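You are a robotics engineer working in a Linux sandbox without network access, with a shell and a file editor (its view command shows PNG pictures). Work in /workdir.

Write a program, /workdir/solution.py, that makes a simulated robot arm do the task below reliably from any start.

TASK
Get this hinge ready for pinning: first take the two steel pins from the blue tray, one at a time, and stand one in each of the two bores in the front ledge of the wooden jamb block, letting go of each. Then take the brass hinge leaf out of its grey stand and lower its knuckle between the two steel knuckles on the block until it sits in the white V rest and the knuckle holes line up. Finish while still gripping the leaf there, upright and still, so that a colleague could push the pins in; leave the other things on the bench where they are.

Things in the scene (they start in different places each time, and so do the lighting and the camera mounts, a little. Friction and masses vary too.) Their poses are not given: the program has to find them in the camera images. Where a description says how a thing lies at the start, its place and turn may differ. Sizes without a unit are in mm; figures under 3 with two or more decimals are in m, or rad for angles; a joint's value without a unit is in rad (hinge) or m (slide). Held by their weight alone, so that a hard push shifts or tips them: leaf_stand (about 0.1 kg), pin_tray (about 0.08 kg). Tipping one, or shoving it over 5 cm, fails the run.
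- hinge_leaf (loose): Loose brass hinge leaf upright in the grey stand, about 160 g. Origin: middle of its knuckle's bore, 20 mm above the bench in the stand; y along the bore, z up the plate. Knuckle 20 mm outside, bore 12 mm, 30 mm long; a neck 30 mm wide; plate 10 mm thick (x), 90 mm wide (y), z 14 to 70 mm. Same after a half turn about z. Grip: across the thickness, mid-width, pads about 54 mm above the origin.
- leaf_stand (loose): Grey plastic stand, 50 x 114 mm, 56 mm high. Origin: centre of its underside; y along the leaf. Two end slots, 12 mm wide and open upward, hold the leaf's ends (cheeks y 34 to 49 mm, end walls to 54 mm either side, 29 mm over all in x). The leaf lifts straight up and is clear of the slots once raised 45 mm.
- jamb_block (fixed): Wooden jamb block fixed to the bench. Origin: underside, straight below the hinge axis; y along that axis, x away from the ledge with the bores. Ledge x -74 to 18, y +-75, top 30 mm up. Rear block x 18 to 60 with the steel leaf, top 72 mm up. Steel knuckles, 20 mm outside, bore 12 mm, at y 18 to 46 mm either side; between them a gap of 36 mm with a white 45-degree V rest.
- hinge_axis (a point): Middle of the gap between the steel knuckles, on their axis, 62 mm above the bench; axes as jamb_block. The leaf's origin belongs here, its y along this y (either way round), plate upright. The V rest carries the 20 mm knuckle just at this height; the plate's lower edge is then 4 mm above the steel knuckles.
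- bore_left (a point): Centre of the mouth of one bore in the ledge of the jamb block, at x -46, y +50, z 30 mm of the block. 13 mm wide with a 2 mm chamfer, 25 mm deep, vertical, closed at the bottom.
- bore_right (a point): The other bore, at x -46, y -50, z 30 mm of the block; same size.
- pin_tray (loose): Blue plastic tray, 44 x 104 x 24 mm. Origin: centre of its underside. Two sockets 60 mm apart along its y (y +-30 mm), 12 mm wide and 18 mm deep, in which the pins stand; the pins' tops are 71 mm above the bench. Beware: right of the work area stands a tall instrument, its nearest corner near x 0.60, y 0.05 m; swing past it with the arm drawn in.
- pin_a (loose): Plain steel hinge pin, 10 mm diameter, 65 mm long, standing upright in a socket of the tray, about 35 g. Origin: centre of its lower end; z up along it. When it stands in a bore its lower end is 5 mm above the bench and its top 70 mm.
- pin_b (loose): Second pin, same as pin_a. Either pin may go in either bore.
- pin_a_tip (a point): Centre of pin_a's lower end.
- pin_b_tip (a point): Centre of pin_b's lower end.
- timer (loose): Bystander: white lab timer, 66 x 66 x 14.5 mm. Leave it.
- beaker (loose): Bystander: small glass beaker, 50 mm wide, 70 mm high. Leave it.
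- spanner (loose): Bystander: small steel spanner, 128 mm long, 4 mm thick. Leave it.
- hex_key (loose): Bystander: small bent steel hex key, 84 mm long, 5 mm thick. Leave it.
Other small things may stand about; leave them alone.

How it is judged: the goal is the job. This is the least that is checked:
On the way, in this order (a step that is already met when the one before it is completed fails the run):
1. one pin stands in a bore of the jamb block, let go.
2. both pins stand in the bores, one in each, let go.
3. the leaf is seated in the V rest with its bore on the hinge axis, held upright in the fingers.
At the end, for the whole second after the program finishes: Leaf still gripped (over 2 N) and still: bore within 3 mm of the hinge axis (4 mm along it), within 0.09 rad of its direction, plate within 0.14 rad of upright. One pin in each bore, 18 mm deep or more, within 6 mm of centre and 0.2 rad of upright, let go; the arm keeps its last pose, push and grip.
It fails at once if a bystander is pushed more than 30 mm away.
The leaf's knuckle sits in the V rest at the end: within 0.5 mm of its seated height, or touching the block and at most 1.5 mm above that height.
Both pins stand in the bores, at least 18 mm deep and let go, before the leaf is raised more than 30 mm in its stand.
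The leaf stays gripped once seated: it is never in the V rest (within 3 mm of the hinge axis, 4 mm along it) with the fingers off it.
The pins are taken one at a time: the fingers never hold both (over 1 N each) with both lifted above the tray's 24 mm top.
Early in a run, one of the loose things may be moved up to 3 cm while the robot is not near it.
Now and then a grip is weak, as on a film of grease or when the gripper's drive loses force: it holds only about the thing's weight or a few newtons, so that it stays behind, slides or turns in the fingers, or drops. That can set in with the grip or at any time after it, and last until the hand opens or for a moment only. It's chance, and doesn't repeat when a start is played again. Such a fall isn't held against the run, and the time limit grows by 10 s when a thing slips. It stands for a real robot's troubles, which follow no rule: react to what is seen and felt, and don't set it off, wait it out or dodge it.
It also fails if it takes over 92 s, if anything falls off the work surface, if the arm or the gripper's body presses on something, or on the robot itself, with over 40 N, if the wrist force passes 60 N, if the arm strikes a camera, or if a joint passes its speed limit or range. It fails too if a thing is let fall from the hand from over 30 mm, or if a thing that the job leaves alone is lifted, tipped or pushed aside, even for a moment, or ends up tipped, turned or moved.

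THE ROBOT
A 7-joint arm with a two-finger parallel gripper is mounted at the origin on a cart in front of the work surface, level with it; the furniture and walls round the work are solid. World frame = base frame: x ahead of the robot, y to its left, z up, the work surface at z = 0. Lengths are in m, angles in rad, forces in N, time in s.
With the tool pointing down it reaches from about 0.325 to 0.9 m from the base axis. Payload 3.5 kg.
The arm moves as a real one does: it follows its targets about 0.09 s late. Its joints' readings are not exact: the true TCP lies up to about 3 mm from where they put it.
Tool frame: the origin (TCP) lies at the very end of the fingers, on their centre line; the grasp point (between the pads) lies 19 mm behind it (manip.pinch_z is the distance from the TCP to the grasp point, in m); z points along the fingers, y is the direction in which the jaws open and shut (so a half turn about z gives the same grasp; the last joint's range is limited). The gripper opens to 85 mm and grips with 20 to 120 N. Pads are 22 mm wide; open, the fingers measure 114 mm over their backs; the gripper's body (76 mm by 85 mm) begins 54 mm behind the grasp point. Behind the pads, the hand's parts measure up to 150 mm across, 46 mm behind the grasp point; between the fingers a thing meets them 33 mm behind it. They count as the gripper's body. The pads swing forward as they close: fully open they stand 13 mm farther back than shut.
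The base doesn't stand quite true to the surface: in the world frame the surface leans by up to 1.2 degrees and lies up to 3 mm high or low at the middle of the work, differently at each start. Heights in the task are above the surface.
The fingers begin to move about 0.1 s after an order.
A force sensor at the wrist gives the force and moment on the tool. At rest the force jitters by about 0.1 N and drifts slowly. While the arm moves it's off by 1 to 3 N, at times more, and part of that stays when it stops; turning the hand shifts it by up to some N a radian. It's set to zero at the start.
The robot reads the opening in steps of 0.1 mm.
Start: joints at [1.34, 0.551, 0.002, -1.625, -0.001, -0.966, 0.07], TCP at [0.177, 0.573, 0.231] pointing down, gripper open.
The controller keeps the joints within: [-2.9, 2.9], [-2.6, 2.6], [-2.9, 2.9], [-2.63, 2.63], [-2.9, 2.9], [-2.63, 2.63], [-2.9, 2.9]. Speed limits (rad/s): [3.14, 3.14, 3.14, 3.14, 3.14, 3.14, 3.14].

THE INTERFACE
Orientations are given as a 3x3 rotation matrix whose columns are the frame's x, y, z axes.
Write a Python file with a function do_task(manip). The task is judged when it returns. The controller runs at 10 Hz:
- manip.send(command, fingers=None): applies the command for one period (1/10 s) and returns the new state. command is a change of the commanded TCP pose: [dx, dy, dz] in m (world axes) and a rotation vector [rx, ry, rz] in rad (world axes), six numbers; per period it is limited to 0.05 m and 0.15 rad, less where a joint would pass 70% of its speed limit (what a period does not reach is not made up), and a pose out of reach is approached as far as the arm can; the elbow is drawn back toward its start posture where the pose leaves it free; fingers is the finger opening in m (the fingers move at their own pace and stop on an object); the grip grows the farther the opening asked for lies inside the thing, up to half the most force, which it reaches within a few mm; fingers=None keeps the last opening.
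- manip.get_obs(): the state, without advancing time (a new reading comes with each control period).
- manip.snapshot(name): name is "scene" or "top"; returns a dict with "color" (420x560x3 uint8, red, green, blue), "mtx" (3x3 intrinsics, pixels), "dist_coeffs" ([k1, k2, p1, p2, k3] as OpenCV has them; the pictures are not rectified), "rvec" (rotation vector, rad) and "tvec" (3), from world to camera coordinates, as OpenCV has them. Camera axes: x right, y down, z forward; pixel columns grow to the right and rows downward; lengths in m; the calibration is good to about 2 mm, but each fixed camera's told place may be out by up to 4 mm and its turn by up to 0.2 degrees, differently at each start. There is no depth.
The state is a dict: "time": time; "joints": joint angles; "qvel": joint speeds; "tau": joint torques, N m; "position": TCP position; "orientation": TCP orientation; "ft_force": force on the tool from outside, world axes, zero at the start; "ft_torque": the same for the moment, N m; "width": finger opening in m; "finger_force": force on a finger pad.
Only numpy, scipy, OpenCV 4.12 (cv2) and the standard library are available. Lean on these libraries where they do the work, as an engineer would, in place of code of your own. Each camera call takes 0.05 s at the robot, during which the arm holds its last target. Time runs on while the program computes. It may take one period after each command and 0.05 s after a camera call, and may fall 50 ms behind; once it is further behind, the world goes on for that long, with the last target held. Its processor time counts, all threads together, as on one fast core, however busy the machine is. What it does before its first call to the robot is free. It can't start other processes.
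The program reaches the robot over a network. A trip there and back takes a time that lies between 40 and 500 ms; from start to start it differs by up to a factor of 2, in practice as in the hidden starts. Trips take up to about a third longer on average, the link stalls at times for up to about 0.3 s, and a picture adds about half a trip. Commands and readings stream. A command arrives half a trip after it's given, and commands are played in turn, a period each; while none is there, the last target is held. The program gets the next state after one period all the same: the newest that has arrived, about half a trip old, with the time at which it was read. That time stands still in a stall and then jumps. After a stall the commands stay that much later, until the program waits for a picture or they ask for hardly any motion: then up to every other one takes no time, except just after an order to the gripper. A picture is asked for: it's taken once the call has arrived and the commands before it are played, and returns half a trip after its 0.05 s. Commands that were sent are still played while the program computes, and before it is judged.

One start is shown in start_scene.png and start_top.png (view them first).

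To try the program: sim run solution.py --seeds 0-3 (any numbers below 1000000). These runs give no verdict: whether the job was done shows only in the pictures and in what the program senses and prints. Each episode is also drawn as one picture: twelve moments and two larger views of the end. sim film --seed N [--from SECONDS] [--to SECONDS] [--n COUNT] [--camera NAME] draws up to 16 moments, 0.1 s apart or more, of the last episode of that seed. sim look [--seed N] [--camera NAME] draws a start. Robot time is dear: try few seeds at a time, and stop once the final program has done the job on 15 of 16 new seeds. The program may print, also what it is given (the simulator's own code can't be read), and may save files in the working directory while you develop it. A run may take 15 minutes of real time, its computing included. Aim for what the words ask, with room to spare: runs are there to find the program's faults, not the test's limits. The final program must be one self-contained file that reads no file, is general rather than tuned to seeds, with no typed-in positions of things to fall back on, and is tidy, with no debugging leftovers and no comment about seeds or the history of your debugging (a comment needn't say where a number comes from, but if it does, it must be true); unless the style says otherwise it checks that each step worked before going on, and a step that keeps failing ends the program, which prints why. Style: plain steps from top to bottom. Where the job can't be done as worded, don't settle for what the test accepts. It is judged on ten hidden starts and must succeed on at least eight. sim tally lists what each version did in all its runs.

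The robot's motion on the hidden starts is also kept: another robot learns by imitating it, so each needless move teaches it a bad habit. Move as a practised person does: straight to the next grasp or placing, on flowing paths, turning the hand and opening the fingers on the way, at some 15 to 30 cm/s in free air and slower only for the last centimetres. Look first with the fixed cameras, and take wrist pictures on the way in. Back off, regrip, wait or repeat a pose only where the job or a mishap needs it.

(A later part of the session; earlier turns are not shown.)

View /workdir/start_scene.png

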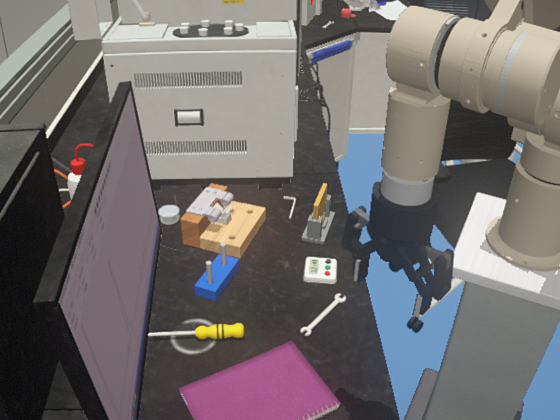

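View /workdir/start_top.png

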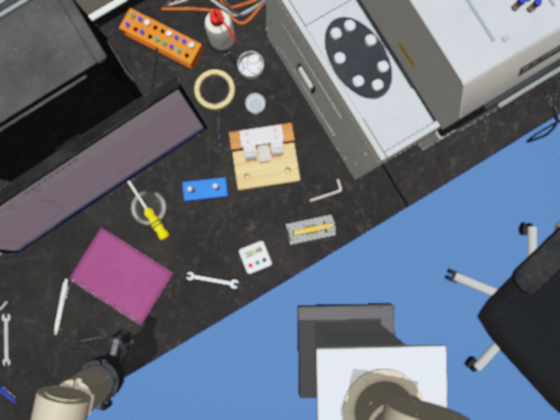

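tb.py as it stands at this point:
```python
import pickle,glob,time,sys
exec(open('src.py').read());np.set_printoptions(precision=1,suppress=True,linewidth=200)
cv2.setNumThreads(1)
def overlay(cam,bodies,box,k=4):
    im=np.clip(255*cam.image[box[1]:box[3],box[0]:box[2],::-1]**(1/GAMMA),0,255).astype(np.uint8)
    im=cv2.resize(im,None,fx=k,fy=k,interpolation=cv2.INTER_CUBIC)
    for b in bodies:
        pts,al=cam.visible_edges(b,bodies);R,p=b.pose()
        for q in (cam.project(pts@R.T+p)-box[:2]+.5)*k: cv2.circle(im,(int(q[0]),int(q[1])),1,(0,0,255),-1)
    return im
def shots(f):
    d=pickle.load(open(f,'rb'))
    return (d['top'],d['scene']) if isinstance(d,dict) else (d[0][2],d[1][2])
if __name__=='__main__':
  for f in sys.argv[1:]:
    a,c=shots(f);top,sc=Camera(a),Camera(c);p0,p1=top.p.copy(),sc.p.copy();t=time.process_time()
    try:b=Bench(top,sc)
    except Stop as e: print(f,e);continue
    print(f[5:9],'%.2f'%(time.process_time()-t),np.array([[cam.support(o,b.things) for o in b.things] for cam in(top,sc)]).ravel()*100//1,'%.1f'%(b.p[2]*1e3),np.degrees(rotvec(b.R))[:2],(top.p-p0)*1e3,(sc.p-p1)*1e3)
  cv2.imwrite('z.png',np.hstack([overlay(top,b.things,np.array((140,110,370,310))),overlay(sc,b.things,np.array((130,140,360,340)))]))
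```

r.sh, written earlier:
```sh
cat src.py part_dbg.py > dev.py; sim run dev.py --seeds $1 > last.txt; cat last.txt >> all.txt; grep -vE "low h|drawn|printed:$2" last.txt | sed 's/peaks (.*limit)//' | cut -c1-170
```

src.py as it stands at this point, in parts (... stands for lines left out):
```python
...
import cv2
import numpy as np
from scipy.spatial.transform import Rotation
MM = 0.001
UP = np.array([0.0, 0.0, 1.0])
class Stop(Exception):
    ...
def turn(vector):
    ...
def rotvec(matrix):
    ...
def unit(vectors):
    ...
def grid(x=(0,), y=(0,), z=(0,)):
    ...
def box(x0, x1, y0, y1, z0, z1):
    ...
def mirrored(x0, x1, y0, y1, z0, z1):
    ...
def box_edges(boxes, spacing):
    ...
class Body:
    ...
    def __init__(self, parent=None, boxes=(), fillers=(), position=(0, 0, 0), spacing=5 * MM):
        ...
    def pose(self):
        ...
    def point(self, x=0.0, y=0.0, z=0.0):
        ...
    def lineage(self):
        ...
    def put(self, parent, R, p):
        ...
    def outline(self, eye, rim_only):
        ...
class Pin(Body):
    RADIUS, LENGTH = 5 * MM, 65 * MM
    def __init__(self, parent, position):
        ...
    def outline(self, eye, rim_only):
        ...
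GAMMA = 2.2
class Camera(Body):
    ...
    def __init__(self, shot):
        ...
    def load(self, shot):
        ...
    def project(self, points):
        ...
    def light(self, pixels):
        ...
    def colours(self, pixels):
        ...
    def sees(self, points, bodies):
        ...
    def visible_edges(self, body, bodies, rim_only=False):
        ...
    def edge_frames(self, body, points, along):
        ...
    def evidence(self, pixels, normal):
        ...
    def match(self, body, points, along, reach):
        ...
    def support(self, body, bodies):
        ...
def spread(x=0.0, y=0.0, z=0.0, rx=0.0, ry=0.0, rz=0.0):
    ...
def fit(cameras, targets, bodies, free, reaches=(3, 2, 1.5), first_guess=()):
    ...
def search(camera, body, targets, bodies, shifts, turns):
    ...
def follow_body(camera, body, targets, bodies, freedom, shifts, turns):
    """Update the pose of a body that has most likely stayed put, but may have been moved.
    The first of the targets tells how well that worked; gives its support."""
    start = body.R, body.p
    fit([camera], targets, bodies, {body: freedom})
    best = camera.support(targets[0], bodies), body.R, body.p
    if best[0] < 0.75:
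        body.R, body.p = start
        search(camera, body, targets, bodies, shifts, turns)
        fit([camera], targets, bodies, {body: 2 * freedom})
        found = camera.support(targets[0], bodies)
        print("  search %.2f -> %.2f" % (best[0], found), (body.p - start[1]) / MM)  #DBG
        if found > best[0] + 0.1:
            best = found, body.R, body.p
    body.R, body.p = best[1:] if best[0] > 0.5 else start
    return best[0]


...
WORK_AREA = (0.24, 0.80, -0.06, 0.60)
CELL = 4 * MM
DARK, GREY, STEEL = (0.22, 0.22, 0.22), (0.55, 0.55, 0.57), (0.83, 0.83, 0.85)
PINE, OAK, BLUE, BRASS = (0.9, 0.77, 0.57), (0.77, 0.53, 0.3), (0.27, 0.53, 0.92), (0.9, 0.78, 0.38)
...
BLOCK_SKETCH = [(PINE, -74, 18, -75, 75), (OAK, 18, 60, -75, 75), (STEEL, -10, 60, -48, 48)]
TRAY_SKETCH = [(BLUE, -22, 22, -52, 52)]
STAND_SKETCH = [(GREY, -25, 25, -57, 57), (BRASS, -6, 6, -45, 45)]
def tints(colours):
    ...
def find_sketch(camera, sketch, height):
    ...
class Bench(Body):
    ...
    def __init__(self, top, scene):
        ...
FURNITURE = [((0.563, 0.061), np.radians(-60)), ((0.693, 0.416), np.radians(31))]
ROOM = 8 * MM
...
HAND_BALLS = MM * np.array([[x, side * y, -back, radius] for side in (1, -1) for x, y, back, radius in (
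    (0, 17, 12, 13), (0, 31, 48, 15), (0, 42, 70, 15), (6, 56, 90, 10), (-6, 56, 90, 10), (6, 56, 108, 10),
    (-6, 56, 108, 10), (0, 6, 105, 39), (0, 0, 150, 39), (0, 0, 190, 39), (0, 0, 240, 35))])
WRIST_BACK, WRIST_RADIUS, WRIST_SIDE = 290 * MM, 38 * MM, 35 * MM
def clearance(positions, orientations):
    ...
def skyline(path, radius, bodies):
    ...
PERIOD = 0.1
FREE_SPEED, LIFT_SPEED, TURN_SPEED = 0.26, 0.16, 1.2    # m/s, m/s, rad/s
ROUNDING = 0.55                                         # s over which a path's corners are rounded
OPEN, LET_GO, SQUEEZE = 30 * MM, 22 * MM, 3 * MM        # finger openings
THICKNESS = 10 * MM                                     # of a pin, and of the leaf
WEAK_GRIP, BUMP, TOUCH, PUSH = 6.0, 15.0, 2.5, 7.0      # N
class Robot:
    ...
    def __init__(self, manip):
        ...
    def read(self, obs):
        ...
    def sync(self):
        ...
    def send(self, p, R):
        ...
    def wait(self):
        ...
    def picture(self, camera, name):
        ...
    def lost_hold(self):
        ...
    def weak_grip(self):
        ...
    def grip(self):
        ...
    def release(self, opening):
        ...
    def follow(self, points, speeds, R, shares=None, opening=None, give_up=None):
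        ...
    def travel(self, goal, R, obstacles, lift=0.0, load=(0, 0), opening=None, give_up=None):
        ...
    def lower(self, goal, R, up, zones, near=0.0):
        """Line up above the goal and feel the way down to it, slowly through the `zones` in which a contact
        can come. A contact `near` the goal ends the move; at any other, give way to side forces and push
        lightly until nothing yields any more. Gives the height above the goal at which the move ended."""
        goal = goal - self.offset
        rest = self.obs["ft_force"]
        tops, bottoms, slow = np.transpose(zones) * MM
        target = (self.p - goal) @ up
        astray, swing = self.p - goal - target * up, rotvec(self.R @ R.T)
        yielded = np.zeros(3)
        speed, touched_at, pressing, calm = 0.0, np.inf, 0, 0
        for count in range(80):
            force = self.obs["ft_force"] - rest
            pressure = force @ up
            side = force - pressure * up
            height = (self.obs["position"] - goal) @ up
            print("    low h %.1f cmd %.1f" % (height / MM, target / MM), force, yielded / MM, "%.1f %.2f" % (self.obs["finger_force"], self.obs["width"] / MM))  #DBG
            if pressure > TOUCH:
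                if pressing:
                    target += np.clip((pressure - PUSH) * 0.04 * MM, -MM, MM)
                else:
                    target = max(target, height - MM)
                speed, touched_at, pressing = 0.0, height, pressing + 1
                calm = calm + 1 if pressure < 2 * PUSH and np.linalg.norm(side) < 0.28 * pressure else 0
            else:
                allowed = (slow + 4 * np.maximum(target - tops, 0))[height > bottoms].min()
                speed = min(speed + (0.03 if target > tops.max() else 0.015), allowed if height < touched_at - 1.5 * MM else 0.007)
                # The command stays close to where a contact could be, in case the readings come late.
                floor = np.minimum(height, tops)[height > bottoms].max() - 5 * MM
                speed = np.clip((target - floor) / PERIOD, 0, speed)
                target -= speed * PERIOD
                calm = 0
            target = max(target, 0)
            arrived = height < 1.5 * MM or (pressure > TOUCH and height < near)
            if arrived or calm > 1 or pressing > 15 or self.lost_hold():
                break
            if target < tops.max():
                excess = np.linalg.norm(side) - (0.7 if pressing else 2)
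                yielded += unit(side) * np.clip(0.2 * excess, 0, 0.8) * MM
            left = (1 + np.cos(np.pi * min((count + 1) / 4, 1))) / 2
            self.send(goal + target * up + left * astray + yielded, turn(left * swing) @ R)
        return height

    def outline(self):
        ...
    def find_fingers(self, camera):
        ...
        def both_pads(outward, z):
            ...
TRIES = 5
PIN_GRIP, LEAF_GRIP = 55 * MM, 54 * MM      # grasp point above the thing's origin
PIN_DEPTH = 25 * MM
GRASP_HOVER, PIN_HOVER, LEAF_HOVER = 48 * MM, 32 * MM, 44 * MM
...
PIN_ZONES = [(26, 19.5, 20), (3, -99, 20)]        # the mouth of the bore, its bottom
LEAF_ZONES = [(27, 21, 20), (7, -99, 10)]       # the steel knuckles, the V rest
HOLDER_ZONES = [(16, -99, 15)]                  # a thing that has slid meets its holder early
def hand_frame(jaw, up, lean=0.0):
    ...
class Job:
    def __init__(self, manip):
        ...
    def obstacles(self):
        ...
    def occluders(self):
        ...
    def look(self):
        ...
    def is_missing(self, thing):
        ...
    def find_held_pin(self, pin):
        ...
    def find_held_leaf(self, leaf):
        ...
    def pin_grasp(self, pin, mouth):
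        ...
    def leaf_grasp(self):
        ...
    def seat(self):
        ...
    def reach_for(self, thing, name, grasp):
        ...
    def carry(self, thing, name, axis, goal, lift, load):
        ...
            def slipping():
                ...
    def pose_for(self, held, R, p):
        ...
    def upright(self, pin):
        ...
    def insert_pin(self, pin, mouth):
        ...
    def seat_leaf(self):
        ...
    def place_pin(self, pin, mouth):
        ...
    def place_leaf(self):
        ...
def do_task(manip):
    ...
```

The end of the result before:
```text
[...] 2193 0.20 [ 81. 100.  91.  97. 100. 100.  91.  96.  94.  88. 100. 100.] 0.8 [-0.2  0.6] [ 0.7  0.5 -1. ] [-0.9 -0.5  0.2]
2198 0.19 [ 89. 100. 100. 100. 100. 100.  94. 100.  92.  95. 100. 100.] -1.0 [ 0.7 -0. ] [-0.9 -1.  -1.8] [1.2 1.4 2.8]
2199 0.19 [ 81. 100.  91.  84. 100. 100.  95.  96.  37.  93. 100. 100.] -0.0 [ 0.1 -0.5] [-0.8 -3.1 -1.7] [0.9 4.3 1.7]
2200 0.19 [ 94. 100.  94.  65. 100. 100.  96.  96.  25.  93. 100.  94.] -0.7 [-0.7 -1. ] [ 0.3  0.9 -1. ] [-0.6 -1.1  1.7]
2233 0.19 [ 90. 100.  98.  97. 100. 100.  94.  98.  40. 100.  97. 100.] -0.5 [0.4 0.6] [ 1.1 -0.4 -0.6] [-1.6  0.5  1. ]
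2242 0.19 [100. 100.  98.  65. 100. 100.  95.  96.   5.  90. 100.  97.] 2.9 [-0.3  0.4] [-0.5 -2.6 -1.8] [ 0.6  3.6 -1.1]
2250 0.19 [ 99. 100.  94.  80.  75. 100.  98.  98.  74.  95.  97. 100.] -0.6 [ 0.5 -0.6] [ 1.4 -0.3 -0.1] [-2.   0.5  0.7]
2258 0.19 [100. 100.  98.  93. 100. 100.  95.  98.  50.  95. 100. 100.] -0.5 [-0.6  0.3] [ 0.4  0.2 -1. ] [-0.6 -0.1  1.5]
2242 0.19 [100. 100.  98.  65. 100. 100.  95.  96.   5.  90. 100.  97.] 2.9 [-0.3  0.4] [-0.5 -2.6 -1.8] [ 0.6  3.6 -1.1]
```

```bash
cd /workdir; cat > stress.py <<'E'
from tb import *
rng=np.random.default_rng(0);bad=0;n=0;errs=[]
for f in open('uniq.txt').read().split():
    a,c=shots(f);b0=Bench(Camera(a),Camera(c))
    rel=lambda b:np.array([b.block.pose()[0].T@(o.point()-b.block.point()) for o in (b.leaf,*b.pins)])
    for k in range(4):
        S=[];gain=rng.uniform(.75,1.2)*rng.uniform(.93,1.07,3)
        for s in(a,c):
            cam=Camera(s);R=turn(unit(rng.normal(size=3))*np.radians(.2))@cam.R;p=cam.p+unit(rng.normal(size=3))*.004
            S.append(Camera(dict(s,rvec=rotvec(R.T),tvec=-R.T@p,color=np.clip(s['color']*gain,0,255).astype(np.uint8))))
        n+=1
        try:
            b=Bench(*S);e=np.abs(rel(b)-rel(b0)).max()*1e3;errs.append(e)
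            if e>1.5: print(f,e,gain)
        except Stop as e: print(f,e,gain)
print(n,np.percentile(errs,[50,90,100]))
E
OMP_NUM_THREADS=1 python3 stress.py;  sh r.sh 105,108-114 "|track (0.[89]|1)|there (0.[89]|1|nan)|take t|pin t|leaf t|grip [789]|fingers 0.[12]|end t|grasp .0. 0|Both|held leaf 0.[89]|miss -?0"
```

```text
112 [0.3 0.5 0.9]
seed 105: ran (23.57 s, 0.35 s of it while the program computed)
  : {'wrist_N': 14.06, 'joint_speed': 0.28}
      held pin 1.00 slide 0 [-0.  -0.2 37.6] 58.5 7.93
      short 1.4
      track nan [0. 0.]
      held pin 0.86 slide -3 [ 0.1 -0.8 35.6] 58.5 8.03
      short 1.5
      leaf grasp [-24.  12.] 8
      short 0.8 [-0.4  0.8  2.7]
      seated [-1.  -1.1  1.6] [-0.4 -0.2  0. ] [ 1.9 -0.4  0. ]
    log logs/2423
    GRIPEVENTS []
seed 108: ran (22.76 s, 0.34 s of it while the program computed)
  : {'wrist_N': 6.09, 'joint_speed': 0.3}
      held pin 0.90 slide -1 [ 0.4  1.1 36.8] 58.7 8.03
      short 0.4
      held pin 0.83 slide -1 [ 0.  -0.2 35.3] 7.6 9.68
      short 0.5
      short -1.2 [-0.9 -0.2  3.4]
      seated [-0.2 -0.  -0.2] [-0.6 -0.1  0.1] [-0.8  0.1  3.8]
    log logs/2427
    GRIPEVENTS ['3.8s 13>58.9N', '10.4s 59>8.3N', '17.1s 52>33.4N']
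seed 109: ran (24.48 s, 0.33 s of it while the program computed)
  : {'wrist_N': 16.12, 'joint_speed': 0.36}
      held pin 0.93 slide 1 [-0.2  0.9 36.7] 58.5 8.03
      short 0.5
      held pin 0.91 slide 1 [ 0.4 -0.2 35.6] 58.4 8.03
      short 0.7
      short 0.8 [0.5 0.2 9. ]
      seated [-0.4 -0.1  0.6] [-0.5  0.1  0. ] [-1.2  0.4 10.2]
    log logs/2424
    GRIPEVENTS ['4.6s 14>58.7N']
seed 110: ran (23.03 s, 0.33 s of it while the program computed)
  : {'wrist_N': 23.88, 'joint_speed': 0.34}
      held pin 0.87 slide 1 [ 0.3 -0.1 36.3] 58.5 7.93
      short 2.8
      held pin 0.77 slide -1 [ 0.2 -0.1 35.5] 58.5 8.03
      short 1.0
      fingers 0.08 [0.5 0.  0. ] [-3.6 -1.8  0. ]
      short 0.5 [0.1 0.2 3. ]
      seated [-0.4 -0.1  0.5] [-0.4 -0.2  0. ] [1.7 0.5 1.7]
    log logs/2428
    GRIPEVENTS ['6.4s 58>5.9N', '6.5s 6>59.2N', '11.1s 13>58.4N']
seed 111: ran (24.41 s, 0.39 s of it while the program computed)
  : {'wrist_N': 14.93, 'joint_speed': 0.26}
      held pin 0.93 slide 0 [ 0.3  0.6 36.1] 58.5 8.03
      short 0.0
      there 0.74 [ 0.4  0.3 -0. ]
      held pin 0.81 slide -1 [18.9 -0.2 32.5] 58.4 8.03
      short 0.0
      short -0.1 [1.  0.3 5.1]
      seated [ 1.   0.2 -0.5] [ 0.1 -0.2  0. ] [ 4.  -0.1  1.9]
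    log logs/2460
    GRIPEVENTS ['11.8s 14>58.5N']
seed 112: ran (23.14 s, 0.33 s of it while the program computed)
  : {'wrist_N': 10.1, 'joint_speed': 0.36}
      held pin 0.75 slide 2 [ 0.6 -0.3 37.2] 58.5 7.83
      short 1.2
      held pin 0.84 slide 0 [ 4.8 -0.  35.7] 58.5 7.83
      short 1.1
      fingers 0.05 [0. 1. 0.] [ 2.  -0.7  2.6]
      short 0.1 [-0.4  0.5  3.9]
      seated [-0.8  0.1  0.3] [-0.7 -0.1  0. ] [0.7 0.8 2.9]
    log logs/2470
    GRIPEVENTS ['4.6s 12>58.7N', '11.4s 12>58.6N']
seed 113: ran (23.22 s, 0.34 s of it while the program computed)
  : {'wrist_N': 9.56, 'joint_speed': 0.3}
      held pin 1.00 slide 0 [ 1.2  0.  36. ] 58.5 8.03
      short -0.1
      held pin 0.87 slide 0 [-0.  -1.1 35.3] 58.4 8.14
      short 1.2
      leaf grasp [-18.  24.] 9
      held leaf 0.79 [-0.2 -1.8 -0.2] [-0.  -0.6 -0.1] 60.7 9.06
      short 1.0 [ 0.1 -1.6  8.4]
      seated [-1.6 -0.5  1.7] [-0.7 -0.  -0. ] [-0.2 -1.6  8.6]
    log logs/2478
    GRIPEVENTS ['9.8s 14>58.4N']
seed 114: ran (23.06 s, 0.33 s of it while the program computed)
  : {'wrist_N': 13.58, 'joint_speed': 0.29}
      held pin 0.77 slide 0 [ 0.2  0.2 36.7] 58.5 7.83
      short 0.0
      held pin 0.95 slide -1 [ 0.  -1.7 35.1] 13.3 9.37
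      short 1.3
      short -0.2 [-3.8  0.8 11.4]
      seated [ 0.5 -0.  -0.2] [-0.3 -0.   0.1] [-4.   0.5 11.5]
    log logs/2481
    GRIPEVENTS ['11.6s 59>15.0N']
8 run
```

```bash
cd /workdir; python3 - <<'E'
s=open('src.py').read()
def rep(a,b,n=1):
    global s
    assert s.count(a)==n,(a,s.count(a)); s=s.replace(a,b)
rep('''                if pressing:
                    target += np.clip((pressure - PUSH) * 0.04 * MM, -MM, MM)
                else:
                    target = max(target, height - MM)
                speed, touched_at, pressing = 0.0, height, pressing + 1
                calm = calm + 1 if pressure < 2 * PUSH and''','''                if pressing > 2:
                    sink = np.clip(sink + (PUSH - pressure) * 0.03 * MM, 0, 2.5 * MM)
                target, speed, touched_at, pressing = height - sink, 0.0, height, pressing + 1
                calm = calm + 1 if PUSH / 2 < pressure < 2 * PUSH and''')
rep('''        yielded = np.zeros(3)
''','''        yielded = np.zeros(3)
        sink = PUSH / STIFFNESS     # how far the command lies below the hand in contact
''')
rep('''7.0      # N
''','''7.0      # N
STIFFNESS = 6000.0                                      # N/m, of the arm, up and down
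''')
open('src.py','w').write(s)
E
cat > inject2.py <<'E'

_S=Robot.send;_G=Robot.grip;_st={'n':0,'k':99}
def _g(self):
    _G(self);_st['n']+=1;_st['k']=0
def _s(self,p,R):
    _st['k']+=1;mode=PLAN.get(_st['n']);o=self.opening
    if o==SQUEEZE and mode and mode[0]<=_st['k']<=mode[1]: self.opening=mode[2]
    _S(self,p,R);self.opening=o
    if o==SQUEEZE and mode and _st['k']<=min(mode[1]+2,8): self.obs=dict(self.obs,finger_force=50.)
Robot.send=_s;Robot.grip=_g
E
F='low h|there (0.[89]|1|nan)|track|take t|drawn|printed'
(cat src.py; echo "PLAN={1:(1,7,.014),2:(1,3,.0112),4:(1,7,.014),5:(1,3,.0112)}"; cat inject2.py part_dbg.py) > inj.py; sim run inj.py --seeds 22,23 >last.txt; grep -vE "$F" last.txt
(cat src.py; echo "PLAN={3:(9,13,.00985),4:(9,13,.00985)}"; cat inject2.py part_dbg.py) > inj.py; sim run inj.py --seeds 105 | grep -vE "$F"
```

```text
seed 22: ran (28.66 s, 0.38 s of it while the program computed)
  peaks (forces smoothed over 0.04 s; joint_speed as a share of its limit): {'wrist_N': 9.41, 'joint_speed': 0.28}
      fingers 0.16 [5. 1. 0.] [0. 0. 0.]
      grip 8.3 43.3 [-0.9 -0.7  6.8]
    The pin slipped out of the fingers.
      fingers 0.16 [-1.5  1.   0. ] [-4.2 -2.8  0.8]
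      grip 8.0 58.4 [0.1 0.2 0.2]
      held pin 0.90 slide 17 [ 0.  -0.8 52.4] 58.6 6.59
    pin t=9.4
      short 1.2
      fingers 0.17 [ 0. -1.  0.] [-2.6 -2.6  1.7]
      grip 7.9 58.6 [ 0.  -0.   1.8]
      held pin 0.94 slide 0 [ 0.  -0.  35.9] 58.5 7.93
    pin t=15.2
      short 1.0
      leaf grasp [0. 0.] 58
      fingers 0.14 [ 0.5 -1.   0. ] [-2.8 -2.1  0.8]
      grip 9.2 61.1 [-0.4  0.1 -1.8]
    The leaf slipped out of the fingers.
      leaf grasp [0. 0.] 58
      fingers 0.13 [-0.5  1.   0. ] [-3.5 -1.9  0. ]
      grip 9.2 60.6 [-0.8 -0.3 -0.4]
      search 0.55 -> 0.83 [-2.   1.1 18. ]
      held leaf 0.83 [-2.   1.1 18. ] [-0.1 -2.2 -0.3] 26.5 9.37
    leaf t=25.6
      short 2.5 [-0.6 -0.1  8.5]
      held leaf 0.93 [0.3 0.7 3.6] [ 0.   0.6 -0.1] 66.6 8.14
    end t=27.2
      seated [ 1.5 -0.1 -1.1] [ 0.6 -0.1  0.1] [-1.  -0.4  9.3]
      miss 0.4
    Both pins stand in their bores, and the leaf is held in the V rest.
    log logs/2574
    GRIPEVENTS ['8.7s 1>58.6N', '13.7s 13>58.6N']
seed 23: ran (29.51 s, 0.38 s of it while the program computed)
  peaks (forces smoothed over 0.04 s; joint_speed as a share of its limit): {'wrist_N': 14.2, 'joint_speed': 0.32}
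      fingers 0.16 [2. 0. 0.] [0. 0. 0.]
      grip 8.0 58.7 [-2.1  1.1  4.4]
    The pin slipped out of the fingers.
      fingers 0.15 [0. 0. 0.] [-1.8 -1.   0. ]
      grip 8.3 47.5 [-1.7  0.7  3.9]
      held pin 0.97 slide 16 [ 0.1 -0.2 52.1] 58.6 6.69
    pin t=8.6
      short 0.3
      fingers 0.16 [-1.5  1.   0. ] [-1.8 -1.   0. ]
      grip 8.0 58.5 [-0.4  1.2  0.9]
    Weak grip on the pin; gripping again.
      grip 8.0 58.5 [-1.2  1.2  2.9]
    The pin slipped out of the fingers.
      fingers 0.13 [1.5 0.  0. ] [-0.1 -0.8  0.8]
      grip 8.0 58.5 [-1.   1.2  3. ]
      held pin 0.71 slide 18 [-0.   0.4 54.5] 58.6 6.69
    pin t=19.7
      short 0.3
      leaf grasp [0. 0.] 91
      fingers 0.10 [0. 0. 0.] [-1.5 -1.5  0.8]
      grip 9.3 59.2 [ 0.3  0.2 -1.2]
      held leaf 0.89 [-0.2  0.2 -0.9] [-0.1 -0.2 -0.1] 59.2 9.27
    leaf t=25.7
      short 0.2 [-0.4  0.4  6.4]
      held leaf 0.95 [0.2 1.4 0.6] [-0. -0.  0.] 60.3 9.27
    end t=28.1
      seated [-0.1  0.2 -0.5] [ 0.1 -0.2 -0. ] [0.4 0.4 4.8]
      miss -0.4
    Both pins stand in their bores, and the leaf is held in the V rest.
    log logs/2577
    GRIPEVENTS ['3.6s 13>58.7N', '13.1s 58>14.1N', '13.2s 14>2.9N', '14.5s 1>58.5N', '17.8s 14>58.5N']
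2 run
seed 105: ran (23.67 s, 0.33 s of it while the program computed)
  peaks (forces smoothed over 0.04 s; joint_speed as a share of its limit): {'wrist_N': 19.98, 'joint_speed': 0.28}
      fingers 0.16 [-1.5  2.   0. ] [0. 0. 0.]
      grip 7.9 58.4 [-0.6  0.1 -0.2]
      held pin 1.00 slide 0 [-0.3 -0.1 37.7] 58.5 7.93
    pin t=5.9
      short 1.4
      fingers 0.11 [-0.5  0.   0. ] [ 2.  -0.2  1.5]
      grip 8.3 47.5 [-1.2 -0.2  4.8]
      held pin 0.88 slide -3 [ 0.1 -0.8 35.6] 58.5 8.03
    pin t=12.3
      short 1.1
      leaf grasp [-24.  12.] 8
      fingers 0.12 [ 2. -2.  0.] [2.4 0.  1.5]
      grip 9.0 61.9 [-1.7 -0.8  5. ]
      held leaf 0.87 [-0.2 -1.1 -0.9] [-0.1 -0.8 -0.1] 59.8 8.96
    leaf t=19.7
      short 1.3 [-0.4  1.2  6.4]
      held leaf 0.90 [ 0.   1.  -0.2] [-0.  -0.4 -0. ] 60.1 8.96
    end t=22.3
      seated [-0.9 -1.   1.6] [-0.4 -0.3 -0. ] [3.4 0.3 1.2]
      miss 0.1
    Both pins stand in their bores, and the leaf is held in the V rest.
    log logs/2619
    GRIPEVENTS ['19.4s 7>59.8N']
1 run
```

```bash
cd /workdir; F='low h|there (0.[89]|1|nan)|track|take t|drawn|printed|held pin|pin t|fingers 0'
(cat src.py; echo "PLAN={3:(9,11,.00995),4:(9,11,.00995)}"; cat inject2.py part_dbg.py) > inj.py; sim run inj.py --seeds 105,113 | grep -vE "$F"
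```

```text
seed 105: ran (21.35 s, 0.36 s of it while the program computed)
  peaks (forces smoothed over 0.04 s; joint_speed as a share of its limit): {'wrist_N': 4.13, 'joint_speed': 0.28}
      grip 7.9 58.6 [-0.9  0.1 -0.1]
      short 1.2
      grip 8.0 58.5 [-0.8  0.   2.5]
      short 1.4
      leaf grasp [-24.  12.] 8
      grip 9.0 61.1 [-0.2 -0.3  1.5]
      search 0.30 -> 0.86 [-36.4  -1.9  -1.9]
      held leaf 0.86 [-36.4  -1.9  -1.9] [ -0.1 -33.5  -0.5] 60.9 8.96
    leaf t=19.9
    The leaf has turned in the fingers; righting it.
    Stopped: the furniture leaves no room for the hand
    log logs/2656
    GRIPEVENTS ['10.1s 14>58.5N']
seed 113: ran (23.39 s, 0.38 s of it while the program computed)
  peaks (forces smoothed over 0.04 s; joint_speed as a share of its limit): {'wrist_N': 13.5, 'joint_speed': 0.33}
      grip 8.0 58.7 [-1.6  0.1  4.9]
      short 1.5
      grip 8.1 58.4 [-1.1  0.1 -0.3]
      short 1.2
      leaf grasp [-18.  24.] 9
      grip 9.1 60.7 [-0.  -0.3  1.5]
      search 0.31 -> 0.95 [-20.4  -0.7  -3.1]
      held leaf 0.95 [-20.4  -0.7  -3.1] [ -0.1 -17.8  -0.5] 59.3 9.06
    leaf t=19.0
    The leaf has turned in the fingers; righting it.
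      held leaf 0.84 [-0.1 -0.3 -0.4] [ 0.  -0.4 -0.1] 59.4 9.06
    leaf t=19.8
      short 1.3 [-1.3  0.5  6. ]
      search 0.74 -> 0.75 [0.  0.7 0.3]
      held leaf 0.74 [0.  0.7 0.3] [-0.  -0.2 -0. ] 59.8 9.06
    end t=21.9
      seated [-0.8  0.2  1.1] [-0.1 -0.1 -0. ] [0.2 1.7 4.7]
      miss 0.1
    Both pins stand in their bores, and the leaf is held in the V rest.
    log logs/2657
    GRIPEVENTS ['3.9s 14>58.7N', '9.9s 59>28.2N']
2 run
```

```bash
cd /workdir; grep -vE '#DBG|^ *found = \\$' src.py > solution.py; python3 -m pyflakes solution.py 2>&1 | head; awk 'length>120' solution.py; wc -l solution.py; sed -n '/^# -* the robot/,$p' solution.py
```

```text
                speed = min(speed + (0.03 if target > tops.max() else 0.015), allowed if height < touched_at - 1.5 * MM else 0.007)
876 solution.py
# ---------------------------------------------------------------- the robot

PERIOD = 0.1
FREE_SPEED, LIFT_SPEED, TURN_SPEED = 0.26, 0.16, 1.2    # m/s, m/s, rad/s
ROUNDING = 0.55                                         # s over which a path's corners are rounded
OPEN, LET_GO, SQUEEZE = 30 * MM, 22 * MM, 3 * MM        # finger openings
THICKNESS = 10 * MM                                     # of a pin, and of the leaf
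WEAK_GRIP, BUMP, TOUCH, PUSH = 6.0, 15.0, 2.5, 7.0      # N
STIFFNESS = 6000.0                                      # N/m, of the arm, up and down


class Robot:
    """Keeps the commanded TCP pose (p, R), and the hand as a body at the place where the camera sees it.
    Goals are given as the cameras see the world; `offset` leads from the arm's readings to that."""

    def __init__(self, manip):
        self.manip = manip
        self.offset = np.zeros(3)
        self.hand = Body()
        self.opening = None
        self.read(manip.get_obs())
        self.p, self.R = self.obs["position"], self.obs["orientation"]
        self.synced = False

    def read(self, obs):
        self.obs = obs
        self.hand.R, self.hand.p = obs["orientation"], obs["position"] + self.offset

    def sync(self):
        """Once the arm has moved and is at rest and free of contact, the commanded pose is the one that is read."""
        self.p, self.R = self.obs["position"], self.obs["orientation"]
        self.synced = True

    def send(self, p, R):
        self.read(self.manip.send(np.r_[p - self.p, rotvec(R @ self.R.T)], self.opening))
        self.p, self.R = p, R

    def wait(self):
        self.send(self.p, self.R)

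    def picture(self, camera, name):
        camera.load(self.manip.snapshot(name))
        self.read(self.manip.get_obs())

    def lost_hold(self):
        return self.opening == SQUEEZE and self.obs["width"] < SQUEEZE + MM and self.obs["finger_force"] < 1

    def weak_grip(self):
        return self.obs["finger_force"] < WEAK_GRIP

    def grip(self):
        """Shut the fingers until they stop."""
        self.opening = SQUEEZE
        for _ in range(15):
            before = self.obs
            self.wait()
            width, force = self.obs["width"], self.obs["finger_force"]
            if width > THICKNESS + MM and force < 1:
                self.sync()
            elif force > 20 or (self.obs["time"] > before["time"] and abs(width - before["width"]) < 0.3 * MM):
                break

    def release(self, opening):
        self.opening = opening
        for _ in range(15):
            self.wait()
            if self.obs["width"] > THICKNESS + 3 * MM:
                break

    def follow(self, points, speeds, R, shares=None, opening=None, give_up=None):
        """Move through the points with rounded corners, turning to R by the given share at each;
        the fingers get their new opening after the first point. Tells whether the hand got there."""
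        points = np.vstack([self.p, np.array(points) - self.offset])
        shares = np.r_[0, np.ones(len(points) - 1) if shares is None else shares]
        start, swing = self.R, rotvec(R @ self.R.T)
        spans = np.maximum(np.linalg.norm(np.diff(points, axis=0), axis=1) / speeds,
                           np.diff(shares) * np.linalg.norm(swing) / TURN_SPEED)
        times = np.r_[0, np.cumsum(spans + 1e-6)]
        window = np.hanning(11) / np.hanning(11).sum()
        delays = np.linspace(0, ROUNDING, len(window))
        bump = np.linalg.norm(self.obs["ft_force"]) + BUMP
        for now in np.arange(1.5 * PERIOD, times[-1] + ROUNDING, PERIOD):
            *p, share = (np.interp(now - delays, times, column) @ window for column in (*points.T, shares))
            if opening is not None and now > times[1]:
                self.opening = opening
            self.send(np.array(p), turn(share * swing) @ start)
            if np.linalg.norm(self.obs["ft_force"]) > bump:
                print("The hand bumped into something.")
                self.send(self.obs["position"], self.R)
                return False
            if give_up and give_up():
                return False
        return True

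    def travel(self, goal, R, obstacles, lift=0.0, load=(0, 0), opening=None, give_up=None):
        """Lift, then go to the goal over the obstacles and, with the arm drawn in, past the furniture.
        `load` is how far a held thing may reach below the TCP and to its sides."""
        start = self.p + self.offset
        shares = np.linspace(0, 1, 16)
        path = start + shares[:, None] * (goal - start)
        orientations = Rotation.from_rotvec(shares[:, None] * rotvec(R @ self.R.T)).as_matrix() @ self.R
        gaps = clearance(path, orientations)
        if gaps[-1] < -ROOM:
            raise Stop("the furniture leaves no room for the hand")
        along = shares * np.linalg.norm((goal - start)[:2])
        wanted = np.minimum(25 * MM, np.minimum(gaps[0] + 0.3 * along, gaps[-1] + 0.3 * along[::-1]))
        for _ in range(25):
            tight = clearance(path, orientations) < wanted - MM
            if not tight.any():
                break
            path[tight] -= 4 * MM * unit(path[tight] * [1, 1, 0])
        level = max(skyline(path, 40 * MM, obstacles), skyline(path, load[1], obstacles) + load[0]) + 15 * MM
        path[:, 2] = np.linspace(max(start[2] + lift, level), max(goal[2], level), len(path))
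        speeds = np.r_[LIFT_SPEED, np.full(len(path) - 1, FREE_SPEED), LIFT_SPEED]
        return self.follow([*path, goal], speeds, R, np.r_[shares, 1], opening, give_up)

    def lower(self, goal, R, up, zones, near=0.0):
        """Line up above the goal and feel the way down to it, slowly through the `zones` in which a contact
        can come. A contact `near` the goal ends the move; at any other, give way to side forces and push
        lightly until nothing yields any more. Gives the height above the goal at which the move ended."""
        goal = goal - self.offset
        rest = self.obs["ft_force"]
        tops, bottoms, slow = np.transpose(zones) * MM
        target = (self.p - goal) @ up
        astray, swing = self.p - goal - target * up, rotvec(self.R @ R.T)
        yielded = np.zeros(3)
        sink = PUSH / STIFFNESS     # how far the command lies below the hand in contact
        speed, touched_at, pressing, calm = 0.0, np.inf, 0, 0
        for count in range(80):
            force = self.obs["ft_force"] - rest
            pressure = force @ up
            side = force - pressure * up
            height = (self.obs["position"] - goal) @ up
            if pressure > TOUCH:
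                if pressing > 2:
                    sink = np.clip(sink + (PUSH - pressure) * 0.03 * MM, 0, 2.5 * MM)
                target, speed, touched_at, pressing = height - sink, 0.0, height, pressing + 1
                calm = calm + 1 if PUSH / 2 < pressure < 2 * PUSH and np.linalg.norm(side) < 0.28 * pressure else 0
            else:
                allowed = (slow + 4 * np.maximum(target - tops, 0))[height > bottoms].min()
                speed = min(speed + (0.03 if target > tops.max() else 0.015), allowed if height < touched_at - 1.5 * MM else 0.007)
                # The command stays close to where a contact could be, in case the readings come late.
                floor = np.minimum(height, tops)[height > bottoms].max() - 5 * MM
                speed = np.clip((target - floor) / PERIOD, 0, speed)
                target -= speed * PERIOD
                calm = 0
            target = max(target, 0)
            arrived = height < 1.5 * MM or (pressure > TOUCH and height < near)
            if arrived or calm > 1 or pressing > 15 or self.lost_hold():
                break
            if target < tops.max():
                excess = np.linalg.norm(side) - (0.7 if pressing else 2)
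                yielded += unit(side) * np.clip(0.2 * excess, 0, 0.8) * MM
            left = (1 + np.cos(np.pi * min((count + 1) / 4, 1))) / 2
            self.send(goal + target * up + left * astray + yielded, turn(left * swing) @ R)
        return height

    def outline(self):
        """The hand as a body that hides things."""
        half = self.obs["width"] / 2 / MM
        return Body(self.hand, fillers=[*mirrored(-12, 12, half + 0.5, half + 15, -47, -1),
                                        *mirrored(-20, 20, half + 0.5, 66, -115, -44),
                                        box(-39, 39, -43, 43, -400, -58)])

    def find_fingers(self, camera):
        """Correct the offset by where the camera sees the light sides of the pads, between dark parts."""
        half = self.obs["width"] / 2 / MM
        x = [11 * np.sign(self.hand.R[:, 0] @ (camera.p - self.hand.p))]
        along, across = np.linspace(-39, -8, 12), (3, 4, 5, 6)

        def both_pads(outward, z):
            return grid(x, np.outer((1, -1), half + np.array(outward)).ravel(), z) * MM @ self.hand.R.T + self.hand.p

        light = np.vstack([both_pads((2.7, 6), along), both_pads(across, (-40, -39))])
        dark = np.vstack([both_pads((-0.2, 9), along), both_pads(across, (-44, -45))])
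        sight = unit(self.hand.p - camera.p)
        level = unit(np.cross(sight, UP))
        span = np.arange(-13, 13.1, 0.5) * MM
        shifts = grid(span, span[::2]) @ np.array([level, np.cross(level, sight), sight])
        light, dark = (camera.colours(camera.project(points + shifts[:, None])).mean(-1) for points in (light, dark))
        score = np.minimum(light, 0.5).mean(1) - np.minimum(dark, 0.5).mean(1) - light.std(1)
        if score.max() > 0.03:
            self.offset = self.offset + shifts[score.argmax()]
            self.read(self.obs)


# ---------------------------------------------------------------- the job

TRIES = 5
PIN_GRIP, LEAF_GRIP = 55 * MM, 54 * MM      # grasp point above the thing's origin
PIN_DEPTH = 25 * MM
GRASP_HOVER, PIN_HOVER, LEAF_HOVER = 48 * MM, 32 * MM, 44 * MM

# Where a contact can come on the way down: from and to (mm above the goal), and the speed there (mm/s).
PIN_ZONES = [(26, 19.5, 20), (3, -99, 20)]        # the mouth of the bore, its bottom
LEAF_ZONES = [(27, 21, 20), (7, -99, 10)]       # the steel knuckles, the V rest
HOLDER_ZONES = [(16, -99, 15)]                  # a thing that has slid meets its holder early


def hand_frame(jaw, up, lean=0.0):
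    """Tool orientation pointing down, the jaws along `jaw`, leaning about the jaws' line."""
    y = unit(jaw - up * (jaw @ up))
    return turn(lean * y) @ np.column_stack([np.cross(y, -up), y, -up])


class Job:
    def __init__(self, manip):
        top, scene = manip.snapshot("top"), manip.snapshot("scene")
        self.top, self.scene = Camera(top), Camera(scene)
        self.bench = Bench(self.top, self.scene)
        self.robot = Robot(manip)
        self.up = self.bench.R[:, 2]
        self.pinch = manip.pinch_z

    # ------------------------------------------------------------ looking

    def obstacles(self):
        return [thing for thing in self.bench.things if thing.parent is not self.robot.hand]

    def occluders(self):
        return [*self.bench.things, self.robot.outline()]

    def look(self):
        """Take a picture, follow the tray and the stand while they hold something, and check the placed pins."""
        bench = self.bench
        self.robot.picture(self.scene, "scene")
        pins = [pin for pin in bench.pins if pin.parent is bench.tray]
        span = np.arange(-36, 37, 2) * MM
        for holder, parts, needed in ((bench.tray, [bench.tray, *pins], pins),
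                                      (bench.stand, [bench.leaf, bench.stand], bench.leaf.parent is bench.stand)):
            if needed:
                follow_body(self.scene, holder, parts, self.occluders(), spread(2, 2, rz=2),
                            grid(span, span), grid(z=np.radians(np.arange(-18, 19, 6))))
        if any(self.is_missing(pin) for pin in bench.pins if pin.parent is bench.block):
            raise Stop("a pin that has left the fingers does not stand in its bore")

    def is_missing(self, thing):
        """Whether the latest picture shows that a thing does not stand where it should."""
        bodies = self.occluders()
        kept = thing.R, thing.p
        fit([self.scene], [thing], bodies, {thing: spread(1, 1, 0, 3, 3)})
        found = self.scene.support(thing, bodies)
        thing.R, thing.p = kept
        return found < 0.4

    def find_held_pin(self, pin):
        """Measure the pin in the fingers: first sideways, then how far it has slid along itself."""
        bodies = self.occluders()
        fit([self.scene], [pin], bodies, {pin: spread(y=1.5)}, (2, 1.5))
        R, p = pin.pose()
        near = unit((R.T @ (self.scene.p - p)) * [1, 1, 0])
        side = np.cross(UP, near)
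        heights = np.arange(26, -32, -1.0)
        axis = heights[:, None] * MM * UP
        _, pixels, _, normal = self.scene.edge_frames(pin, axis + Pin.RADIUS * near, np.tile(UP, (len(axis), 1)))
        flank = self.scene.project(p + R @ side * Pin.RADIUS) - self.scene.project(p)
        flanks = self.scene.evidence(np.stack([pixels + flank, pixels - flank]), normal).min(0)
        colour = self.scene.colours(pixels[None])[0]
        unlike = np.linalg.norm(colour - np.median(colour[:10], axis=0), axis=1)
        score = np.cumsum(np.minimum(flanks, 0.5) - 0.12 - np.minimum(3 * unlike, 0.6))
        slide = 3 - heights[score.argmax()]     # the blurred end begins about 3 mm before the true one
        if slide > 3:
            pin.p = pin.p - pin.R @ UP * slide * MM
        fit([self.scene], [pin], bodies, {pin: spread(0.3, 1, 1)}, (1.5, 1.5))

    def find_held_leaf(self, leaf):
        """Measure the leaf in the fingers, where it may have slid or turned."""
        follow_body(self.scene, leaf, [leaf], self.occluders(), spread(0.7, 2, 2, 0.2, 1, 0.2),
                    grid(x=np.arange(-36, 37, 2), z=np.arange(-20, 33, 2)) * MM,
                    grid(y=np.radians(np.arange(-35, 36, 5))))

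    # ------------------------------------------------------------ choosing grasps

    def pin_grasp(self, pin, mouth):
        """TCP pose for taking a pin, leaning only if the furniture is in the way. The jaws lie
        across the scene camera's line of sight, so that it sees the pin between them."""
        tip = pin.point()
        jaw = np.cross((tip + mouth) / 2 - self.scene.p, UP)
        jaw *= np.sign(jaw[0])
        leans = np.radians(sorted(range(-25, 26, 5), key=abs))
        frames = np.array([hand_frame(jaw, self.up, lean) for lean in leans])
        reach = PIN_GRIP * self.up + self.pinch * frames[:, :, 2]
        room = np.minimum(clearance(tip + reach, frames), clearance(mouth + reach, frames))
        best = np.minimum(room, ROOM).argmax()
        return tip + reach[best], frames[best]

    def leaf_grasp(self):
        """TCP pose for taking the leaf: mid-width and upright where there is room for the hand,
        else as little aside and leaning as gives room, both at the stand and at the block."""
        R, origin = self.bench.leaf.pose()
        seat_R, seat = self.seat()
        jaw = np.array([np.sign(R[0, 0]), 0, 0])
        options = sorted(grid(range(-30, 31, 6), range(-24, 25, 4))[:, :2], key=np.linalg.norm)
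        frames = np.array([hand_frame(jaw, UP, np.radians(lean)) for _, lean in options])
        reach = np.array([[0, aside * MM, LEAF_GRIP + 0.2 * abs(aside) * MM] for aside, _ in options])
        reach += self.pinch * frames[:, :, 2]
        room = np.minimum(clearance(origin + reach @ R.T, R @ frames),
                          clearance(seat + reach @ seat_R.T, seat_R @ frames))
        best = np.minimum(room, ROOM).argmax()
        return origin + R @ reach[best], R @ frames[best]

    def seat(self):
        """The leaf's pose in the V rest, that way round which is nearer to how it stands now."""
        R = self.bench.block.pose()[0]
        if R[:, 0] @ self.bench.leaf.pose()[0][:, 0] < 0:
            R = R @ turn(np.pi * UP)
        return R, self.bench.block.point(z=62)

    # ------------------------------------------------------------ handling

    def reach_for(self, thing, name, grasp):
        """Come in above the thing, look, and put the open fingers round it."""
        robot = self.robot
        for _ in range(TRIES):
            p, R = grasp()
            before = thing.point()
            if not robot.travel(p + GRASP_HOVER * self.up, R, self.obstacles(), opening=OPEN):
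                raise Stop(f"something blocks the way to the {name}")
            self.look()
            if not robot.synced:
                robot.sync()
            robot.find_fingers(self.scene)
            if self.is_missing(thing):
                raise Stop(f"the {name} is not in its place")
            shift = thing.point() - before
            p = p + shift
            if np.linalg.norm(shift) < 5 * MM and robot.follow(
                    [p + 40 * MM * self.up, p + 8 * MM * self.up, p], [0.08, 0.14, 0.08], R):
                return
        raise Stop(f"the fingers do not get round the {name}")

    def carry(self, thing, name, axis, goal, lift, load):
        """Grip the thing between the open fingers and bring it to the goal. If the grip turns out
        weak as the thing comes up, set it back and grip again. Tells whether it arrived.
        `axis` is the thing's axis that the pads keep square to the jaws (2) or along them (0)."""
        robot = self.robot
        home = thing.parent, *thing.pose()
        for _ in range(TRIES):
            robot.grip()
            if robot.lost_hold():
                return False
            start, start_R = robot.p + robot.offset, robot.R
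            thing.put(robot.hand, *home[1:])
            direction = thing.R[:, axis]
            settled = direction * ([1, 0, 1] if axis == 2 else [0, 1, 0])
            thing.R, thing.p = turn(np.cross(direction, unit(settled))) @ thing.R, thing.p * [1, 0, 1]

            def slipping():
                return robot.weak_grip() and np.linalg.norm(robot.p + robot.offset - start) < 16 * MM

            if not slipping() and robot.travel(*self.pose_for(thing, *goal()), self.obstacles(), lift, load,
                                               give_up=lambda: robot.lost_hold() or slipping()):
                return True
            if not slipping():
                if not robot.lost_hold():
                    raise Stop(f"something is in the way of the {name}")
                print(f"The {name} slipped out of the fingers.")
                thing.put(*home)
                return False
            print(f"Weak grip on the {name}; gripping again.")
            robot.wait()    # for the arm to stop rising
            robot.lower(start, start_R, self.up, HOLDER_ZONES, near=np.inf)
            robot.release(LET_GO)
            robot.follow([start], [0.1], start_R)
        raise Stop(f"the grip on the {name} stays weak")

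    def pose_for(self, held, R, p):
        """The TCP pose that brings the held thing to the world pose (R, p)."""
        hand_R = R @ held.R.T
        return p - hand_R @ held.p, hand_R

    def upright(self, pin):
        """The held pin's orientation, turned the least way to stand square to the bench."""
        R = self.robot.R @ pin.R
        return Rotation.align_vectors([self.up], [R[:, 2]])[0].as_matrix() @ R

    def insert_pin(self, pin, mouth):
        """From above the bore, look at the pin and lower it in. If it lands on the ledge, try again a little
        nearer to or farther from the camera, which judges that direction least well."""
        robot, up = self.robot, self.up
        away = unit((mouth - self.scene.p) * [1, 1, 0])
        for shift in (0, 4, -4, 8, -8):
            self.look()
            if robot.lost_hold():
                return
            self.find_held_pin(pin)
            p, R = self.pose_for(pin, self.upright(pin), mouth + shift * MM * away)
            short = robot.lower(p - (PIN_DEPTH - 1.5 * MM) * up, R, up, PIN_ZONES, near=8 * MM)
            if short < 8 * MM or robot.lost_hold():
                return
            print("The pin did not go in; trying again.")
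            robot.follow([p + 15 * MM * up], [0.1], R)
        raise Stop("a pin does not go into its bore")

    def seat_leaf(self):
        """From above the gap, look at the leaf, lower it into the V rest and check it there.
        If it lands on a steel knuckle, try again a little along the hinge axis."""
        robot, up, leaf = self.robot, self.up, self.bench.leaf
        seat_R, seat = self.seat()
        for shift in (0, 0, 3, -3, 6, -6):
            self.look()
            if robot.lost_hold():
                raise Stop("the leaf has dropped")
            self.find_held_leaf(leaf)
            p, R = self.pose_for(leaf, seat_R, seat + shift * MM * seat_R[:, 1])
            if np.linalg.norm(rotvec(R @ robot.R.T)) > 0.06:
                print("The leaf has turned in the fingers; righting it.")
                robot.travel(p + LEAF_HOVER * up, R, [])
                continue
            short = robot.lower(p - 5 * MM * up, R, up, LEAF_ZONES) - 5 * MM
            if short < 9 * MM:
                self.look()
                self.find_held_leaf(leaf)
                R, origin = leaf.pose()
                if robot.lost_hold():
                    raise Stop("the leaf has dropped")
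                # The picture shows best the miss across both the line of sight and the hinge axis.
                miss = (origin - seat) @ unit(np.cross(seat - self.scene.p, seat_R[:, 1]))
                if abs(miss) < 2 * MM and np.linalg.norm(rotvec(seat_R.T @ R)) < 0.07:
                    return
            print("The leaf is not seated; trying again.")
            robot.follow([robot.p + robot.offset + (LEAF_HOVER - 10 * MM - short) * up], [0.1], robot.R)
        raise Stop("the leaf does not go into the V rest")

    # ------------------------------------------------------------ the steps

    def place_pin(self, pin, mouth):
        for _ in range(TRIES):
            self.reach_for(pin, "pin", lambda: self.pin_grasp(pin, mouth))
            if not self.carry(pin, "pin", 2, lambda: (self.upright(pin), mouth + PIN_HOVER * self.up),
                              45 * MM, (52 * MM, 20 * MM)):
                continue
            self.insert_pin(pin, mouth)
            self.robot.release(LET_GO)
            pin.put(self.bench.block, self.bench.R, mouth - PIN_DEPTH * self.up)
            return
        raise Stop("a pin keeps slipping out of the fingers")

    def place_leaf(self):
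        leaf = self.bench.leaf
        for _ in range(TRIES):
            self.reach_for(leaf, "leaf", self.leaf_grasp)
            seat_R, seat = self.seat()
            if self.carry(leaf, "leaf", 0, lambda: (seat_R, seat + LEAF_HOVER * self.up), 85 * MM, (55 * MM, 60 * MM)):
                self.seat_leaf()
                return
        raise Stop("the leaf keeps slipping out of the fingers")


def do_task(manip):
    try:
        job = Job(manip)
        block, (left_pin, right_pin) = job.bench.block, job.bench.pins
        job.place_pin(left_pin, block.point(-46, 50, 30))
        job.place_pin(right_pin, block.point(-46, -50, 30))
        job.place_leaf()
        print("Both pins stand in their bores, and the leaf is held in the V rest.")
    except Stop as reason:
        print("Stopped:", reason)
```

```bash
cd /workdir; python3 - <<'E'
s=open('src.py').read()
def rep(a,b,n=1):
    global s
    assert s.count(a)==n,(a,s.count(a)); s=s.replace(a,b)
rep('''                speed = min(speed + (0.03 if target > tops.max() else 0.015), allowed if height < touched_at - 1.5 * MM else 0.007)
''','''                if height > touched_at - 1.5 * MM:
                    allowed = CREEP_SPEED
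                speed = min(speed + (0.03 if target > tops.max() else 0.015), allowed)
''')
rep('''FREE_SPEED, LIFT_SPEED, TURN_SPEED = 0.26, 0.16, 1.2    # m/s, m/s, rad/s
''','''FREE_SPEED, LIFT_SPEED, CREEP_SPEED = 0.26, 0.16, 0.007  # m/s
TURN_SPEED = 1.2                                        # rad/s
''')
s=s.replace("0.26, 0.16, 0.007  # m/s","0.26, 0.16, 0.007  # m/s")
rep("(3, -99, 20)]        #","(3, -99, 20)]      #")
rep('''    def picture(self, camera, name):
        camera.load(self.manip.snapshot(name))''','''    def picture(self, camera):
        camera.load(self.manip.snapshot("scene"))''')
rep('picture(self.scene, "scene")','picture(self.scene)')
rep('''        top, scene = manip.snapshot("top"), manip.snapshot("scene")
        self.top, self.scene = Camera(top), Camera(scene)
        self.bench = Bench(self.top, self.scene)
''','''        top, self.scene = Camera(manip.snapshot("top")), Camera(manip.snapshot("scene"))
        self.bench = Bench(top, self.scene)
''')
rep('''                if robot.lost_hold():
                    raise Stop("the leaf has dropped")
                # The''','''                if robot.obs["finger_force"] < 2:
                    raise Stop("the fingers have lost their grip on the leaf in the V rest")
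                # The''')
rep('''    The first of the targets tells how well that worked; gives its support."""''','''    The first of the targets tells how well that worked."""''')
rep('''    return best[0]

''','''    return best[0]  #DBG

''')
rep('''            direction = thing.R[:, axis]
''','''            # The pads centre the thing between them and square it up.
            direction = thing.R[:, axis]
''')
open('src.py','w').write(s)
E
grep -vE '#DBG|^ *found = \\$' src.py > solution.py; python3 -m py_compile solution.py; grep -nE "dbg|DBG|seed" solution.py; sim run solution.py --seeds 200-207 | sed 's/peaks (.*limit)//' | grep -v printed:
```

```text
seed 200: ran (22.63 s, 0.21 s of it while the program computed)
  : {'wrist_N': 14.46, 'joint_speed': 0.29}
    Both pins stand in their bores, and the leaf is held in the V rest.
seed 201: ran (22.68 s, 0.19 s of it while the program computed)
  : {'wrist_N': 15.36, 'joint_speed': 0.34}
    Both pins stand in their bores, and the leaf is held in the V rest.
seed 202: ran (21.94 s, 0.19 s of it while the program computed)
  : {'wrist_N': 5.93, 'joint_speed': 0.3}
    Both pins stand in their bores, and the leaf is held in the V rest.
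seed 203: ran (23.37 s, 0.18 s of it while the program computed)
  : {'wrist_N': 14.86, 'joint_speed': 0.26}
    Both pins stand in their bores, and the leaf is held in the V rest.
seed 204: ran (25.67 s, 0.18 s of it while the program computed)
  : {'wrist_N': 31.98, 'joint_speed': 0.3}
    Weak grip on the pin; gripping again.
    Both pins stand in their bores, and the leaf is held in the V rest.
seed 205: ran (24.86 s, 0.21 s of it while the program computed)
  : {'wrist_N': 10.78, 'joint_speed': 0.34}
    The leaf slipped out of the fingers.
    Both pins stand in their bores, and the leaf is held in the V rest.
seed 206: ran (23.72 s, 0.26 s of it while the program computed)
  : {'wrist_N': 15.1, 'joint_speed': 0.29}
    Both pins stand in their bores, and the leaf is held in the V rest.
seed 207: ran (21.2 s, 0.2 s of it while the program computed)
  : {'wrist_N': 12.64, 'joint_speed': 0.29}
    Both pins stand in their bores, and the leaf is held in the V rest.
seed 200 drawn, picture: /workdir/pics/film_73_200.png
seed 201 drawn, picture: /workdir/pics/film_73_201.png
seed 202 drawn, picture: /workdir/pics/film_73_202.png
seed 203 drawn, picture: /workdir/pics/film_73_203.png
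seed 204 drawn, picture: /workdir/pics/film_73_204.png
seed 205 drawn, picture: /workdir/pics/film_73_205.png
seed 206 drawn, picture: /workdir/pics/film_73_206.png
seed 207 drawn, picture: /workdir/pics/film_73_207.png
8 run
```

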